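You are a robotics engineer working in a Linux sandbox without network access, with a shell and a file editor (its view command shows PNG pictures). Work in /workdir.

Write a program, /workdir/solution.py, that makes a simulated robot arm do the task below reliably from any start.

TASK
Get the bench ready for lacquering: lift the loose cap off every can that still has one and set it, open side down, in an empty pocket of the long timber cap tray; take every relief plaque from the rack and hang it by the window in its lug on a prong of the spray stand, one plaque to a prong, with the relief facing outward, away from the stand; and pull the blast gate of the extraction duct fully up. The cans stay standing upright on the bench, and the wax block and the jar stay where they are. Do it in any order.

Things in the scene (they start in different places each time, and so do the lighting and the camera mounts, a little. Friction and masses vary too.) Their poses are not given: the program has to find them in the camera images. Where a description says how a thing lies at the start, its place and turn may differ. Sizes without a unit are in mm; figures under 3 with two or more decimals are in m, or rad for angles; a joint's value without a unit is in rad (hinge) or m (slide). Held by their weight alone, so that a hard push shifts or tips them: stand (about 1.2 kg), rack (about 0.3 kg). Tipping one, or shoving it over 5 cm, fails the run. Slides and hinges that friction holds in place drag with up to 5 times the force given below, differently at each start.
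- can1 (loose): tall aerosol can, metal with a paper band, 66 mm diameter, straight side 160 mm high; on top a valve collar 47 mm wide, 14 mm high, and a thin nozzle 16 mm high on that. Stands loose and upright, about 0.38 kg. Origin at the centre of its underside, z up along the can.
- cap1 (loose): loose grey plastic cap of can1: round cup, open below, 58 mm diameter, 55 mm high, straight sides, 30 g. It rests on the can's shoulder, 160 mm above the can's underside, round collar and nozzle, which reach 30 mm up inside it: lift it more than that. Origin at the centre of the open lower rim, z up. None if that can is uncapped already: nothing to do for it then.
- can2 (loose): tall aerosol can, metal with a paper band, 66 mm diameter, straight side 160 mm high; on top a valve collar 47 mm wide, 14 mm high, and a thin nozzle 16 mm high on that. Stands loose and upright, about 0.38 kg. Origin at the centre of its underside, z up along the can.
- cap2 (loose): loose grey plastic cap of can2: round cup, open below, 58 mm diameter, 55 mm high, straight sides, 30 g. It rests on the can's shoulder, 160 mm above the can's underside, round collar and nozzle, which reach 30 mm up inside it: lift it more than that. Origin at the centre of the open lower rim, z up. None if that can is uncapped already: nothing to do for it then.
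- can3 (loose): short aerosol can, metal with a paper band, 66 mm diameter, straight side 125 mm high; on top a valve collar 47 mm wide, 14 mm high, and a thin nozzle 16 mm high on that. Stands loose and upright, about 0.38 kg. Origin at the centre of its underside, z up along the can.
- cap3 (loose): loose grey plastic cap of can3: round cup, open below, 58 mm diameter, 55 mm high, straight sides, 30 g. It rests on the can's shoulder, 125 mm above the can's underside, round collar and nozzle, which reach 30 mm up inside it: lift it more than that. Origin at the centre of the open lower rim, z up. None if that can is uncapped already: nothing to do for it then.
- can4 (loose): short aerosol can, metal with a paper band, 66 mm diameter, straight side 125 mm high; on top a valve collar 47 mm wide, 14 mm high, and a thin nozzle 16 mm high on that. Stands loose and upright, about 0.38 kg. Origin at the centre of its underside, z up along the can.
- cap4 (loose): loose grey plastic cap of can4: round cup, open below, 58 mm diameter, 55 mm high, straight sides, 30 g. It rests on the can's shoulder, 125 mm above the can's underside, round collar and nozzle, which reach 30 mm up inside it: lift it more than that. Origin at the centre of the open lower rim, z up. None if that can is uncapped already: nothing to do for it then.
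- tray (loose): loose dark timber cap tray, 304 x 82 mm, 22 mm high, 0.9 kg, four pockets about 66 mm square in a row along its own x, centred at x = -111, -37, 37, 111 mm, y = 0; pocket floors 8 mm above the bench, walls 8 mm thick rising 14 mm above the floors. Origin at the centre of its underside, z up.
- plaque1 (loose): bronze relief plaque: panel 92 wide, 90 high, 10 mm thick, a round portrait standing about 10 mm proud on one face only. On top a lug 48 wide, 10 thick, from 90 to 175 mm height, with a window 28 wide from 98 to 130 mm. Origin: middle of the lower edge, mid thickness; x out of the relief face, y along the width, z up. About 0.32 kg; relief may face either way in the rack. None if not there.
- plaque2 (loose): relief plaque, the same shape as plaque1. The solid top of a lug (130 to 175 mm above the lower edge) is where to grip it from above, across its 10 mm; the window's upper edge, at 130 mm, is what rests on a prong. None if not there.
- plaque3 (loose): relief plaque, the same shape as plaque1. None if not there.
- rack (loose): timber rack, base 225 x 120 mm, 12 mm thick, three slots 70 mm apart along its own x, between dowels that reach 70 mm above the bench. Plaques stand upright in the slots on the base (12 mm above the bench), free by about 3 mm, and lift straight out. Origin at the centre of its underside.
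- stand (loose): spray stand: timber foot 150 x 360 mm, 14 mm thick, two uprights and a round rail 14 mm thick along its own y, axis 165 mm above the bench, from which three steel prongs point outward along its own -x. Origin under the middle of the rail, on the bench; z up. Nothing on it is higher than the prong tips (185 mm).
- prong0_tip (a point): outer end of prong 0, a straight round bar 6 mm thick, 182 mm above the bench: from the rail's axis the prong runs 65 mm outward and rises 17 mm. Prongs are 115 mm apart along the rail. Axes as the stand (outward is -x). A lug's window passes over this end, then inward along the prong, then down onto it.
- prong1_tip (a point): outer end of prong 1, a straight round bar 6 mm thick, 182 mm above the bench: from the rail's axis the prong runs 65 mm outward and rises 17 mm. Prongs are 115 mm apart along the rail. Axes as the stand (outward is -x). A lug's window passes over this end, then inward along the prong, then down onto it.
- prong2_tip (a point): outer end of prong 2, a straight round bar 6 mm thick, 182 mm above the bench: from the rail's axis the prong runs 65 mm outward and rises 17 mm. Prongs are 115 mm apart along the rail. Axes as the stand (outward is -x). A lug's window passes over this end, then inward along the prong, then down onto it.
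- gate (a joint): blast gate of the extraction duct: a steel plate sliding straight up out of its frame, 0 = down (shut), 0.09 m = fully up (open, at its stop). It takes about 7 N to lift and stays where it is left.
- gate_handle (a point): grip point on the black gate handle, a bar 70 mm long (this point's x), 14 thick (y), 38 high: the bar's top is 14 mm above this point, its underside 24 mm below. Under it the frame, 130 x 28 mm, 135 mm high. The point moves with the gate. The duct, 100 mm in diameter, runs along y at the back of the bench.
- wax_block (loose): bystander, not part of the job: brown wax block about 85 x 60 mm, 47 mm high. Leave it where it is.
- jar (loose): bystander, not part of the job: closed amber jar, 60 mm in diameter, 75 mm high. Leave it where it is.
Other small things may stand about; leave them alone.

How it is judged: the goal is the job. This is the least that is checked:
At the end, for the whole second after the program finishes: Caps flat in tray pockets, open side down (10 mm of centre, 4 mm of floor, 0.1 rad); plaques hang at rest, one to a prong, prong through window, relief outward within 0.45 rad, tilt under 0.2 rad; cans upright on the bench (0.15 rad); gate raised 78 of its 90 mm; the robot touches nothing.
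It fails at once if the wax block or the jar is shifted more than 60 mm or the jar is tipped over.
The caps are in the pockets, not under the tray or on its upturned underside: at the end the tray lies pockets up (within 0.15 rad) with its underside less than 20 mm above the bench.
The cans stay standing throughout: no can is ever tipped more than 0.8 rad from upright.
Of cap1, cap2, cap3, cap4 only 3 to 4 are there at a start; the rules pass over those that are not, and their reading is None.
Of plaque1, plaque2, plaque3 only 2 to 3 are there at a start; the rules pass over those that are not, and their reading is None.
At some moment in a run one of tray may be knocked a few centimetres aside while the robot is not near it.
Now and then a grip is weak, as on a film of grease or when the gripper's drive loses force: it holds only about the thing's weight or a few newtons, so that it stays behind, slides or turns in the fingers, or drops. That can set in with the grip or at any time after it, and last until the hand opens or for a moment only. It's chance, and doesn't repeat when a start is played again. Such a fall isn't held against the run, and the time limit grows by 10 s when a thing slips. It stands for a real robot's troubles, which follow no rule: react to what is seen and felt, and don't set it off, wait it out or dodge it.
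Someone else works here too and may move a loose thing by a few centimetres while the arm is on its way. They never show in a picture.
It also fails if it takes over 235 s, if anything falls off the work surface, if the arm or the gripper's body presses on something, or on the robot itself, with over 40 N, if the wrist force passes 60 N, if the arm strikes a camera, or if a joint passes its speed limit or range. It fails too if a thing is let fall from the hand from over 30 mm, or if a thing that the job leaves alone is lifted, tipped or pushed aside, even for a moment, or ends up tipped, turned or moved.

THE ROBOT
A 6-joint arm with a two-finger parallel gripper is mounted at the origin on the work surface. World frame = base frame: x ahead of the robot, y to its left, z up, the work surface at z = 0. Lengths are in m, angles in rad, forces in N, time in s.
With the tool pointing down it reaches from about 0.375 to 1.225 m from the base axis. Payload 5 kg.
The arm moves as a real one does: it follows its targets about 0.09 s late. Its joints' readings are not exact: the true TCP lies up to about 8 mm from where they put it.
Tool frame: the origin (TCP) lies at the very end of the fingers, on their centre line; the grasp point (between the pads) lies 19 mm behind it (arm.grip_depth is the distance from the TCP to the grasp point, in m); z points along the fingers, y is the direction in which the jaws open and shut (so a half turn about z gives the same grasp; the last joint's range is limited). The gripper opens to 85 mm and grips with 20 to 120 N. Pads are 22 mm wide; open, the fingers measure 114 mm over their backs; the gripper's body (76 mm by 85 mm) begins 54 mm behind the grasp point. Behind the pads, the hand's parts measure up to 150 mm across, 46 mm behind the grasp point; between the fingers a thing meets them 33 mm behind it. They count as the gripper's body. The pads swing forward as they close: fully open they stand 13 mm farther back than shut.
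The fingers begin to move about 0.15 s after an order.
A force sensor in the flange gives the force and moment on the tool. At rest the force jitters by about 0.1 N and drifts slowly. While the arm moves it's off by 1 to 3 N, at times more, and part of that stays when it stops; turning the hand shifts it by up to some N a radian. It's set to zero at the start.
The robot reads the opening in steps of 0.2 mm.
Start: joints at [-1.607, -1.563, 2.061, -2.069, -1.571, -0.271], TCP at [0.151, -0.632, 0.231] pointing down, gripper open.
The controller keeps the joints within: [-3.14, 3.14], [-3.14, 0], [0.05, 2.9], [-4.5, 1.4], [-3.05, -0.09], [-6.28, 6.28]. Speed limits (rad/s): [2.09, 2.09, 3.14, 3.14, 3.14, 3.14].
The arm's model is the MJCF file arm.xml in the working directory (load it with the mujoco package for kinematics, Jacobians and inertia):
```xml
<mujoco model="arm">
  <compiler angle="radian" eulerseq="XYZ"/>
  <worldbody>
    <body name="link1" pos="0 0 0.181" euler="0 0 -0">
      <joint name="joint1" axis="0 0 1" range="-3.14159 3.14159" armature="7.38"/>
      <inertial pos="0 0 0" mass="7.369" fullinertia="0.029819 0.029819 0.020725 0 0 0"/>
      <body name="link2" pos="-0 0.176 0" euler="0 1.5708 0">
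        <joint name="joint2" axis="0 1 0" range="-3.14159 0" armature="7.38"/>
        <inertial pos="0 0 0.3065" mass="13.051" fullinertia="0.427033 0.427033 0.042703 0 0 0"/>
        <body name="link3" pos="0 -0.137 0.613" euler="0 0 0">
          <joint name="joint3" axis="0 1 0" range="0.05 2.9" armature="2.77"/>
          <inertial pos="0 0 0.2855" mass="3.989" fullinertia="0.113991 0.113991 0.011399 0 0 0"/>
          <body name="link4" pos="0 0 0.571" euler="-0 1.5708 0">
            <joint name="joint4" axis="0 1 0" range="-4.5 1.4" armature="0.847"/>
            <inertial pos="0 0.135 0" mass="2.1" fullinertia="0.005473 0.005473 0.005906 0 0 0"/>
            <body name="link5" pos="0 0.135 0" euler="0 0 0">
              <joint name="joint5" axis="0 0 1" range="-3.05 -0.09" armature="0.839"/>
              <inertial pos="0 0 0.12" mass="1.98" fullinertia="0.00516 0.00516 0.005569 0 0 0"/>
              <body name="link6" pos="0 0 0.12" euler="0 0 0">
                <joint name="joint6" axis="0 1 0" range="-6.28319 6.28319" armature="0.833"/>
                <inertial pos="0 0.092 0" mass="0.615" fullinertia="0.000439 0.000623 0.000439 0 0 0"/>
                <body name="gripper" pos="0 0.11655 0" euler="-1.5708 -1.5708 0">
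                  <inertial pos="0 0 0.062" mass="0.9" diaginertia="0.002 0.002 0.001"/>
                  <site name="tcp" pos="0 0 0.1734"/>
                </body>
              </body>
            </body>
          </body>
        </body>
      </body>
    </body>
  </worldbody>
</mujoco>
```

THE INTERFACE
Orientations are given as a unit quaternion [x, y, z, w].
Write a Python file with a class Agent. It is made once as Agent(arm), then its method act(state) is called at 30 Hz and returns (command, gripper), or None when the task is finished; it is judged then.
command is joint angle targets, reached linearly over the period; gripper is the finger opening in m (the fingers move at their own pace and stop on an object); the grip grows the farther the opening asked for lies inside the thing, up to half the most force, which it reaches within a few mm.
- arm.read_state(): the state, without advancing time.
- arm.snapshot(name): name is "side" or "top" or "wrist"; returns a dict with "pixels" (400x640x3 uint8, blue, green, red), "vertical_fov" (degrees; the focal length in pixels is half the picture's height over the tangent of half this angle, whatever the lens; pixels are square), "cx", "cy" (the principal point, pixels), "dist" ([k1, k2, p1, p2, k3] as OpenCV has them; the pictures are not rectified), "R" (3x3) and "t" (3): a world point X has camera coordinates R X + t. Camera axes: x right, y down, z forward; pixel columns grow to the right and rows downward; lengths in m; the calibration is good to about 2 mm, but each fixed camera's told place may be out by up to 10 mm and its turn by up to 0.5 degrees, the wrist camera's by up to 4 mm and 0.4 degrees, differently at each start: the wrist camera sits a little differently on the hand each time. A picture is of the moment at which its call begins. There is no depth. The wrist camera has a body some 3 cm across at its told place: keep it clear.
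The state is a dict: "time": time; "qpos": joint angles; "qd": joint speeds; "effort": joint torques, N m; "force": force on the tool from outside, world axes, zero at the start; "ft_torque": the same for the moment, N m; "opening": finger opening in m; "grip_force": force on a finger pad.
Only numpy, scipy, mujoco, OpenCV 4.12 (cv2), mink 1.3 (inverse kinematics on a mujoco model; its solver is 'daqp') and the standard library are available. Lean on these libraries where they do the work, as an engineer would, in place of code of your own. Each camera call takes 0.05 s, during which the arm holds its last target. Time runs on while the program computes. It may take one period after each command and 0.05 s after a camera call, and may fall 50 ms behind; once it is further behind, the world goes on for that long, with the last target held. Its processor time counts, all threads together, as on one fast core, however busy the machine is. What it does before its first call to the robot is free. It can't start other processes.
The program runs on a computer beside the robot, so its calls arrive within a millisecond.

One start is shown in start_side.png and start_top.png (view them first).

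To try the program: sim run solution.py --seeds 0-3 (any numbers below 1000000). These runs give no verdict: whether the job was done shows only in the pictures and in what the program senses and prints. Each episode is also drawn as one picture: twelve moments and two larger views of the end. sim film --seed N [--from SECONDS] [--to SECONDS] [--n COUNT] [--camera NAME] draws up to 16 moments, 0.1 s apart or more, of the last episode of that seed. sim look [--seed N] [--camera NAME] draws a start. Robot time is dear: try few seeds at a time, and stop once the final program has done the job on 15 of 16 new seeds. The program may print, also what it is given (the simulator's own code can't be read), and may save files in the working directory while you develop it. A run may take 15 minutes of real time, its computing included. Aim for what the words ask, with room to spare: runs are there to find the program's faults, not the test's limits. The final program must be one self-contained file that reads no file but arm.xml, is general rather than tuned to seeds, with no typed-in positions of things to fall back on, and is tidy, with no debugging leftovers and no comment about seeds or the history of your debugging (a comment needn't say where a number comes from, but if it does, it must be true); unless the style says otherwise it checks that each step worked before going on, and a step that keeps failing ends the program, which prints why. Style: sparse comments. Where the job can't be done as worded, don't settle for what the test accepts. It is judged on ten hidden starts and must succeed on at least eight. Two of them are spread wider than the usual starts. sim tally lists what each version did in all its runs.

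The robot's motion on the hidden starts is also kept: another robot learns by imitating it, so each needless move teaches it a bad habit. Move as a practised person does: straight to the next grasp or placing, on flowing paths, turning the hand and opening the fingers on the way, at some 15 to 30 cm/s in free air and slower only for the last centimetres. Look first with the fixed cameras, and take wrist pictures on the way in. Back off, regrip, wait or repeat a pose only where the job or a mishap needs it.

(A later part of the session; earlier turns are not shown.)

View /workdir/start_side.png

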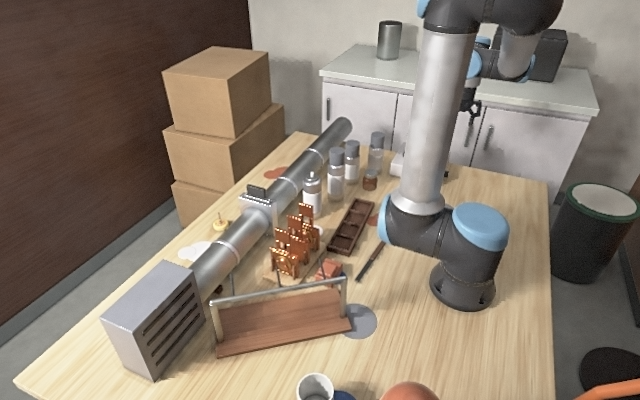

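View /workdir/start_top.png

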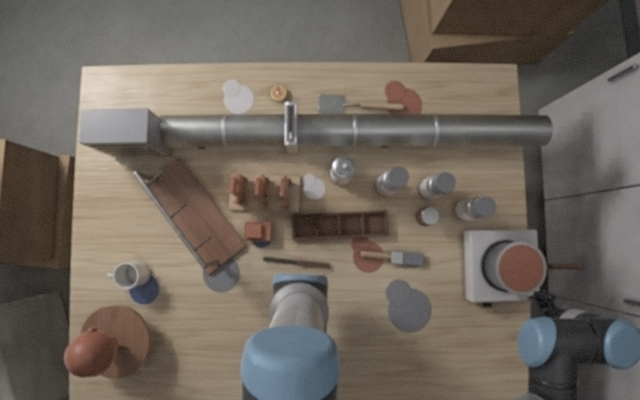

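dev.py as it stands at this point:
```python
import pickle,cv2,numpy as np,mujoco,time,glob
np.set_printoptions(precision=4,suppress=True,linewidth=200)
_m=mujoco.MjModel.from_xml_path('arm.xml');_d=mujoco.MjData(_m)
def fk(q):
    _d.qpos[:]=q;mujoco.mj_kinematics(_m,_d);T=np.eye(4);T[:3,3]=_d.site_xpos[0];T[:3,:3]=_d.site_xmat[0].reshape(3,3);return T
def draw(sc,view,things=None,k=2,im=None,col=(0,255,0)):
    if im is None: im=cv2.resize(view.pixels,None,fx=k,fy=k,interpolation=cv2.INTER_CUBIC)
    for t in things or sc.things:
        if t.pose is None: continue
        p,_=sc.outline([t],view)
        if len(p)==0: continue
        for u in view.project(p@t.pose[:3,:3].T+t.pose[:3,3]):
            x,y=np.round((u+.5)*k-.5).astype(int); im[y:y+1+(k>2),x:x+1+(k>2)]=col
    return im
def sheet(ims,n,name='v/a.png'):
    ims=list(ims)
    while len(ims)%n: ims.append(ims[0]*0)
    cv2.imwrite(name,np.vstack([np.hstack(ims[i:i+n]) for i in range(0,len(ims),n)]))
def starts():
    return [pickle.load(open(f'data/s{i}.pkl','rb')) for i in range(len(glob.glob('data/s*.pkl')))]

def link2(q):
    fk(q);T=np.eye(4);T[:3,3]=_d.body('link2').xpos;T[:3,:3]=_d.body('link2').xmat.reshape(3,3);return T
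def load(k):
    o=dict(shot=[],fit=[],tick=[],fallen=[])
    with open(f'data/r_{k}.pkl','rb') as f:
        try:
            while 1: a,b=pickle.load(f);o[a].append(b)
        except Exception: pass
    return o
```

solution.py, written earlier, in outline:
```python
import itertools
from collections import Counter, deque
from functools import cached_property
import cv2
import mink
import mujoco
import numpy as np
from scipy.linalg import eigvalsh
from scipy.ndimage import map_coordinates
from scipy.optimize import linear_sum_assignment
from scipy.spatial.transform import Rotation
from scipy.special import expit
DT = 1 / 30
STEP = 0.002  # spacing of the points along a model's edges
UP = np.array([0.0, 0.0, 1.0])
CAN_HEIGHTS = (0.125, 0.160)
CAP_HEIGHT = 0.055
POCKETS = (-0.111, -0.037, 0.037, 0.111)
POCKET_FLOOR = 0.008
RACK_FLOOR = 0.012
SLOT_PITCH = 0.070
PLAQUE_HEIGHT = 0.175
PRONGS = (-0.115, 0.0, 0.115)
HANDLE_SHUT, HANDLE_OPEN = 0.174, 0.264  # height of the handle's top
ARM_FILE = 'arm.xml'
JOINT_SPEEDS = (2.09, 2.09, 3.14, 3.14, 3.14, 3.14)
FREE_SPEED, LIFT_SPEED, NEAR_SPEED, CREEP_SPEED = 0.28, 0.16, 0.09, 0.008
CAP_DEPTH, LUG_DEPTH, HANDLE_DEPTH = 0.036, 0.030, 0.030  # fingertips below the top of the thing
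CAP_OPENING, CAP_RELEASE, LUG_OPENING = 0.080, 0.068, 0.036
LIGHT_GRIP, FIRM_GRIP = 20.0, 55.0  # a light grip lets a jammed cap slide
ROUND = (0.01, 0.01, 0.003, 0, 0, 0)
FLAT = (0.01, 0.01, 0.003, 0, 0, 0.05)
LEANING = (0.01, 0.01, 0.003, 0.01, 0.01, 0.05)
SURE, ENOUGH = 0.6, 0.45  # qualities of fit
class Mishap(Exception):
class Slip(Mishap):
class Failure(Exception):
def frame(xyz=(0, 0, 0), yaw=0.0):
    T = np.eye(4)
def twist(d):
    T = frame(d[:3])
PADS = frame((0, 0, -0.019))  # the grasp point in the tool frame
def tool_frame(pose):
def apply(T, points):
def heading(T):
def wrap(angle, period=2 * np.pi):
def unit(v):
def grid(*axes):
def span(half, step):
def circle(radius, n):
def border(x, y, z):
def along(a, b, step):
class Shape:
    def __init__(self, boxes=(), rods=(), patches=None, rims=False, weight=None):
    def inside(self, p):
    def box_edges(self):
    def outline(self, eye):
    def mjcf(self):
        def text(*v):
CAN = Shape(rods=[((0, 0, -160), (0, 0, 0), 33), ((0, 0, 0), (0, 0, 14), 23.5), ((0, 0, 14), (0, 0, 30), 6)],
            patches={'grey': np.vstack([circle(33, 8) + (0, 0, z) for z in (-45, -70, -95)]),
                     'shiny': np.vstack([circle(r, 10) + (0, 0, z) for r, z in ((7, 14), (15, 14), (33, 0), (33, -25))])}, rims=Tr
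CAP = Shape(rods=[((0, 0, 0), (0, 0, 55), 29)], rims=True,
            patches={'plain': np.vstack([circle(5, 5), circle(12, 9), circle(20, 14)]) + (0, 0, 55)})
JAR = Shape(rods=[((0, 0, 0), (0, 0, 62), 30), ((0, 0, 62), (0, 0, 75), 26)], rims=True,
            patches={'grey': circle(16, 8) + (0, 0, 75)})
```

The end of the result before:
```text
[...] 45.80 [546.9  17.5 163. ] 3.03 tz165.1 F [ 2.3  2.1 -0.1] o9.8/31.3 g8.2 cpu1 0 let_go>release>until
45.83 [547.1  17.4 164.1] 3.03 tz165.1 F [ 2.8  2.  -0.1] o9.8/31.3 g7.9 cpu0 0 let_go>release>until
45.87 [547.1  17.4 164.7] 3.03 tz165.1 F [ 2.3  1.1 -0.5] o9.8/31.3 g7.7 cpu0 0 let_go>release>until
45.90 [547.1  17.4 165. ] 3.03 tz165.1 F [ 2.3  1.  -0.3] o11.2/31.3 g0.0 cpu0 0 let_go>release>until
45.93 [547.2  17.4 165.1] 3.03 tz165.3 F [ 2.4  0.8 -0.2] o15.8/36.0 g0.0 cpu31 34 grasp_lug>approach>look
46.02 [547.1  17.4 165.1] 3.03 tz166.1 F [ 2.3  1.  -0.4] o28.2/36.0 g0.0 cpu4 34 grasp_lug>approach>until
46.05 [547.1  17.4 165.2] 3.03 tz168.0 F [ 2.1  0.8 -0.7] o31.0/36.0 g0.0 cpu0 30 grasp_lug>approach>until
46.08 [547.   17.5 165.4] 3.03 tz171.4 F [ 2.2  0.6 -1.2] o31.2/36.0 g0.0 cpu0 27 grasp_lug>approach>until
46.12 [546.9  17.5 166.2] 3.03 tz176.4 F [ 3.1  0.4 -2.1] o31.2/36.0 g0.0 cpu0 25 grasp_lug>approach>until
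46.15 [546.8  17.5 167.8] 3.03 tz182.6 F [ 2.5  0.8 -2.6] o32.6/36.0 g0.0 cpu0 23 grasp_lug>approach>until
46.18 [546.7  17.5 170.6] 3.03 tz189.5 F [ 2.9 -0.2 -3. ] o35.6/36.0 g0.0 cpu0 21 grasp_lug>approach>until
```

```bash
cd /workdir && python show.py e1659 fi 66.5 80 | cut -c1-110; cp v/a.png v/b.png; python show.py eb11b f 54.5 80| cut -c1-110;  python show.py e0811 fi 41 80| cut -c1-110; python - <<'E'
from dev import *
a,b=cv2.imread('v/a.png'),cv2.imread('v/b.png');cv2.imwrite('v/a.png',np.vstack([a,b]))
for k in ('e1659','eb11b','e0811','c2cd0','ccad8'):
    o=load(k);T=[x for x in o['tick'] if 'open_gate' in x['where'] and x['st']['grip_force']>20]
    z=[fk(x['st']['qpos'])[2,3] for x in T];F=[f for f in o['fit'] if f['nm']=='CAP' and f['held']]
    print(k,'grip z %.1f top z %.1f'%(z[0]*1000,max(z)*1000),'minF',min(x['st']['force'][2] for x in T).round(),'cans',[round(f['poses'][f['i']][2,3]*1000,1) for f in o['fit'] if f['nm']=='CAN' and f['q']>.55],'rail',[round(f['poses'][f['i']][2,3]*1000,1) for f in o['fit'] if f['nm']=='RAIL' and f['q']>.7 and f['tool'] is not None])
E
```

View /workdir/v/a.png

```text
73 t=67.31 [582. 337. 234.] 0.41
     PLAQUE 10 [577.9 340.   49.8] -1.167 q0.59 d [ 1.  -0.8  0. ] [ 0.   -0.01]
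74 t=68.19 [649. 130. 250.] 0.13
     FRAME 15 [698.2 -15.2  -0.1] -0.008 q0.50 d [ 3.2 -0.2 -0.1] 
     FRAME 15 [700.  -12.6   5.2] -0.011 q0.79 d [ 0.  -0.6 -0.8] 
     HANDLE 16 [700.  -12.4 185.9] -0.011 q0.35 d [ 0.   0.1 -0.1] 
     HANDLE 16 [699.9 -15.9 174.5] -0.011 q0.54 d [-0.1  0.6 -0.5] 
75 t=68.91 [698. -13. 225.] -0.01
     FRAME 15 [699.7 -13.3   5.4] -0.002 q0.80 d [-0.3 -0.7  0.2] 
     HANDLE 16 [699.6 -13.4 177. ] -0.002 q0.29 d [-0.1 -0.1  2.5] 
     HANDLE 16 [699.7 -14.3 184.2] -0.002 q0.57 d [ 0.   0.  -1.8] 
76 t=70.26 [700. -14. 154.] -0.00
77 t=73.97 [699. -13. 297.] -0.00
     FRAME 15 [699.6 -13.    5.3] -0.002 q0.78 d [-0.1  0.3 -0.1] 
     HANDLE 16 [699.6 -13.3 275. ] -0.002 q0.38 d [-0.1 -0.3  0.2] 
     HANDLE 16 [699.6 -14.3 275.3] -0.002 q0.38 d [-0.  -0.3  0.3] 
60 t=54.58 [573. 366. 233.] -2.69
     PLAQUE 10 [568.  371.7  49.4] -1.117 q0.54 d [-0.6 -1.1  0.1] [0.02 0.  ]
61 t=55.53 [668. 150. 248.] -3.07
     FRAME 15 [703.   62.1   0.5] 0.003 q0.44 d [-2.  -2.9  0.5] 
     FRAME 15 [702.6  57.    3.4] -0.001 q0.67 d [-0.4 -0.   0.4] 
     HANDLE 16 [702.7  56.6 191. ] -0.001 q0.39 d [ 0.1 -0.3  5. ] 
     HANDLE 16 [702.7  58.7 195.7] -0.001 q0.54 d [ 0.  -0.3  1.7] 
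62 t=56.25 [703.  60. 239.] 3.14
     FRAME 15 [702.7  57.1   4.7] -0.005 q0.76 d [0.1 0.1 1.3] 
     HANDLE 16 [702.7  57.3 193.3] -0.005 q0.68 d [ 0.   0.2 -2.5] 
63 t=57.67 [703.  57. 163.] 3.14
64 t=61.22 [702.  57. 295.] 3.14
     FRAME 15 [702.2  57.4   5.4] -0.004 q0.74 d [-0.5  0.4  0.7] 
     HANDLE 16 [702.2  57.4 271.2] -0.004 q0.43 d [-0.  -0.  -2.5] 
     HANDLE 16 [702.2  57.3 270. ] -0.004 q0.46 d [-0.  -0.1 -2. ] 
44 t=41.64 [615. 116. 246.] 0.03
     FRAME 15 [688.9  60.1   0. ] -0.007 q0.29 d [-1.1  0.1  0. ] 
     FRAME 15 [695.3  55.    3.2] 0.007 q0.46 d [-0.7  0.   0.2] 
     HANDLE 16 [695.3  55.1 185.8] 0.007 q0.23 d [-0.   0.1 -0.2] 
     HANDLE 16 [695.3  52.  189. ] 0.007 q0.28 d [-0.  0.  0.] 
45 t=42.09 [684.  65. 232.] -0.00
     FRAME 15 [695.5  55.2   4.2] 0.001 q0.76 d [0.2 0.2 1. ] 
     HANDLE 16 [695.5  56.1 185.3] 0.001 q0.49 d [-0.   0.9 -0.7] 
     HANDLE 16 [695.6  55.2 194.9] 0.001 q0.50 d [ 0.  -0.   0.9] 
46 t=43.51 [696.  56. 165.] 0.00
47 t=47.39 [695.  56. 298.] 0.00
     FRAME 15 [694.3  55.9   4.4] -0.000 q0.83 d [-1.2  0.7  0.2] 
     HANDLE 16 [694.3  55.1 275.2] -0.000 q0.40 d [ 0.  -0.8 -0.9] 
     HANDLE 16 [694.3  55.2 274.3] -0.000 q0.37 d [ 0.  -0.7 -0.7] 
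e1659 grip z 154.2 top z 244.9 minF -23.0 cans [np.float64(127.2), np.float64(127.7), np.float64(162.3), np.float64(163.1), np.float64(125.9), np.float64(127.3), np.float64(127.0), np.float64(163.1), np.float64(162.7)] rail [np.float64(0.1), np.float64(5.5), np.float64(4.0), np.float64(3.4), np.float64(2.6), np.float64(1.8), np.float64(1.2)]
eb11b grip z 163.3 top z 243.8 minF -23.0 cans [np.float64(162.7), np.float64(163.7), np.float64(163.8), np.float64(127.7), np.float64(127.8), np.float64(126.4), np.float64(126.6), np.float64(126.6), np.float64(162.9), np.float64(162.2)] rail [np.float64(-2.2), np.float64(-4.0)]
e0811 grip z 164.9 top z 246.3 minF -25.0 cans [np.float64(126.6), np.float64(126.7), np.float64(125.5), np.float64(127.3), np.float64(161.9), np.float64(125.8), np.float64(125.6)] rail []
c2cd0 grip z 154.6 top z 236.8 minF -23.0 cans [np.float64(161.9), np.float64(162.4), np.float64(126.6), np.float64(127.3), np.float64(126.5), np.float64(126.0), np.float64(161.7), np.float64(161.5)] rail [np.float64(-2.9), np.float64(-5.7), np.float64(-5.5)]
ccad8 grip z 151.5 top z 238.6 minF -24.0 cans [np.float64(125.9), np.float64(126.9), np.float64(162.8), np.float64(162.0), np.float64(126.6), np.float64(126.2)] rail [np.float64(4.6), np.float64(5.6), np.float64(1.9)]
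```

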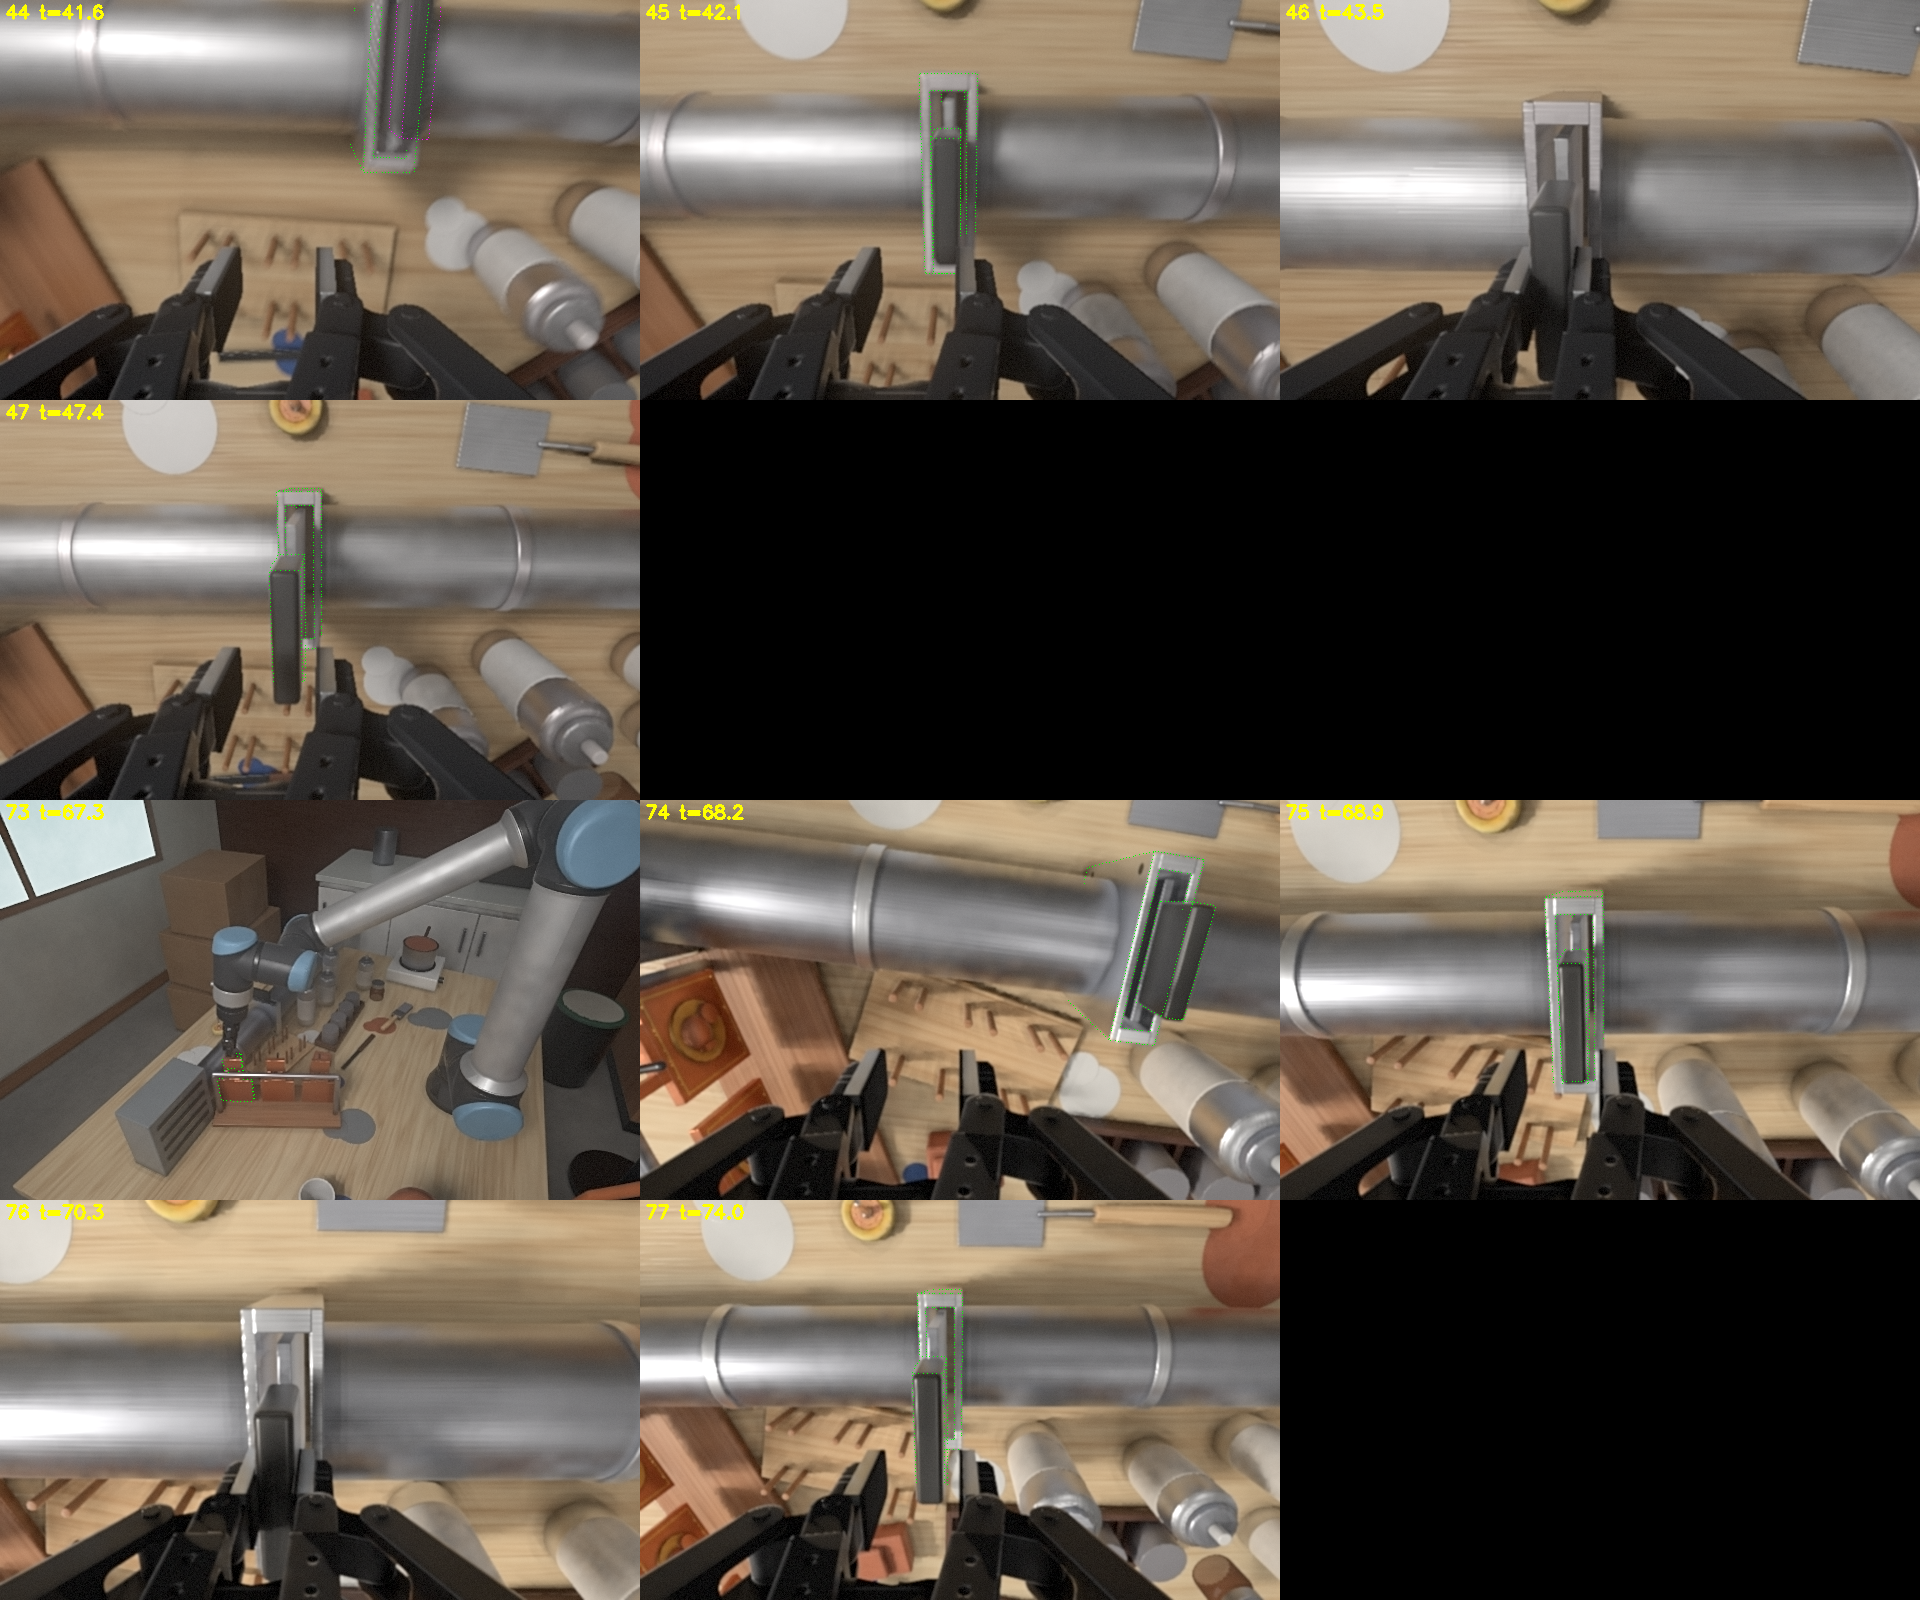

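```bash
cd /workdir && cat > t22.py <<'E'
from dev import *
from solution import *
import solution
sc=Scene();ims=[]
for k in ('e1659','eb11b','e0811','c2cd0','ccad8','b69bf','be91e'):
    o=load(k);T=[x for x in o['tick'] if 'open_gate' in x['where'] and x['st']['grip_force']>20]
    z=[fk(x['st']['qpos'])[2,3] for x in T];trav=max(z)-z[0];t0=T[0]['st']['time']
    F={f['shot']:f for f in o['fit'] if f['nm']=='HANDLE' and f['tool'] is not None and not f['held']}
    for j,f in F.items():
        v=View(o['shot'][j]['shot'],f['bench']);v.extrinsic=f['ext']
        for th,p in zip(sc.things,f['poses']): th.pose=p
        truth=.264-(trav if o['shot'][j]['st']['time']<t0 else 0)
        sc.handle.pose=sc.frame.pose@frame(truth*UP);H=sc.handle.pose
        d=span(.016,.001);s=sc.score([sc.handle],v,grid([0],span(.001,.001),d,[0]),1.).reshape(3,-1).max(0)
        print(k,j,'truth %.1f'%(truth*1000),'fz %.1f'%(sc.frame.position[2]*1000),'best %+.0f'%(d[s.argmax()]*1000),' '.join('%.0f'%(x*100) for x in s[::2]))
        u=v.project(H[:3,3]-.01*UP);x,y=(u*3).astype(int);im=np.pad(draw(sc,v,[sc.handle],k=3),((400,400),(400,400),(0,0)));ims.append(im[y+130:y+670,x+290:x+510])
sheet(ims,9)
E
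python t22.py
```

View /workdir/v/a.png

```text
e1659 74 truth 173.3 fz 5.2 best +0 69 68 64 48 59 58 56 73 94 91 87 81 77 71 51 48 45
e1659 75 truth 173.3 fz 5.4 best +1 74 75 75 75 74 76 80 87 94 94 91 92 95 90 84 79 74
e1659 77 truth 264.0 fz 5.3 best +8 75 75 75 75 76 76 76 76 77 79 85 90 93 91 89 87 85
eb11b 61 truth 183.5 fz 3.4 best +6 61 52 39 46 48 52 51 67 80 82 85 89 81 72 72 66 47
eb11b 62 truth 183.5 fz 4.7 best +1 75 76 77 79 80 83 87 96 102 102 101 96 90 83 76 72 69
eb11b 64 truth 264.0 fz 5.4 best +4 74 75 77 80 83 88 91 93 93 93 94 92 87 82 77 74 71
e0811 44 truth 182.6 fz 3.2 best +11 56 56 56 55 54 53 52 54 56 57 58 59 61 63 63 60 60
e0811 45 truth 182.6 fz 4.2 best +7 60 61 62 64 66 69 76 83 85 85 84 86 86 81 75 69 70
e0811 47 truth 264.0 fz 4.4 best +6 70 73 75 76 76 75 74 75 79 83 86 87 86 85 83 79 75
c2cd0 44 truth 181.8 fz 3.8 best +0 76 78 79 80 81 84 88 94 96 95 94 94 92 89 86 84 81
c2cd0 45 truth 181.8 fz 4.6 best -1 77 78 80 83 86 90 95 98 98 96 95 95 95 93 90 86 82
c2cd0 47 truth 264.0 fz 5.3 best -3 81 83 85 89 93 97 99 100 98 96 92 88 85 83 81 79 76
ccad8 43 truth 177.0 fz 4.1 best +1 77 79 82 84 86 90 94 97 98 98 98 97 93 91 88 86 84
ccad8 44 truth 177.0 fz 4.4 best +1 81 82 83 85 87 91 94 99 102 102 99 96 93 91 88 85 81
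ccad8 46 truth 264.0 fz 5.1 best -4 83 85 89 95 100 102 104 104 103 100 93 89 86 83 80 77 75
b69bf 52 truth 173.7 fz 0.1 best -2 47 47 46 51 60 67 74 76 75 73 72 69 68 65 60 59 57
b69bf 53 truth 173.7 fz 1.4 best +7 76 76 75 75 74 75 76 76 77 80 87 92 94 90 84 79 74
b69bf 55 truth 264.0 fz 2.4 best +11 70 71 72 71 71 71 71 70 70 70 72 76 80 82 83 82 82
be91e 41 truth 190.4 fz -0.0 best -16 97 96 91 85 81 80 79 74 66 58 58 58 55 52 50 48 48
be91e 42 truth 190.4 fz 3.7 best +6 72 74 75 76 76 75 77 79 83 88 94 97 94 89 86 83 79
be91e 44 truth 264.0 fz 3.9 best +8 72 72 71 71 70 69 69 71 73 78 84 89 91 89 87 85 81
```

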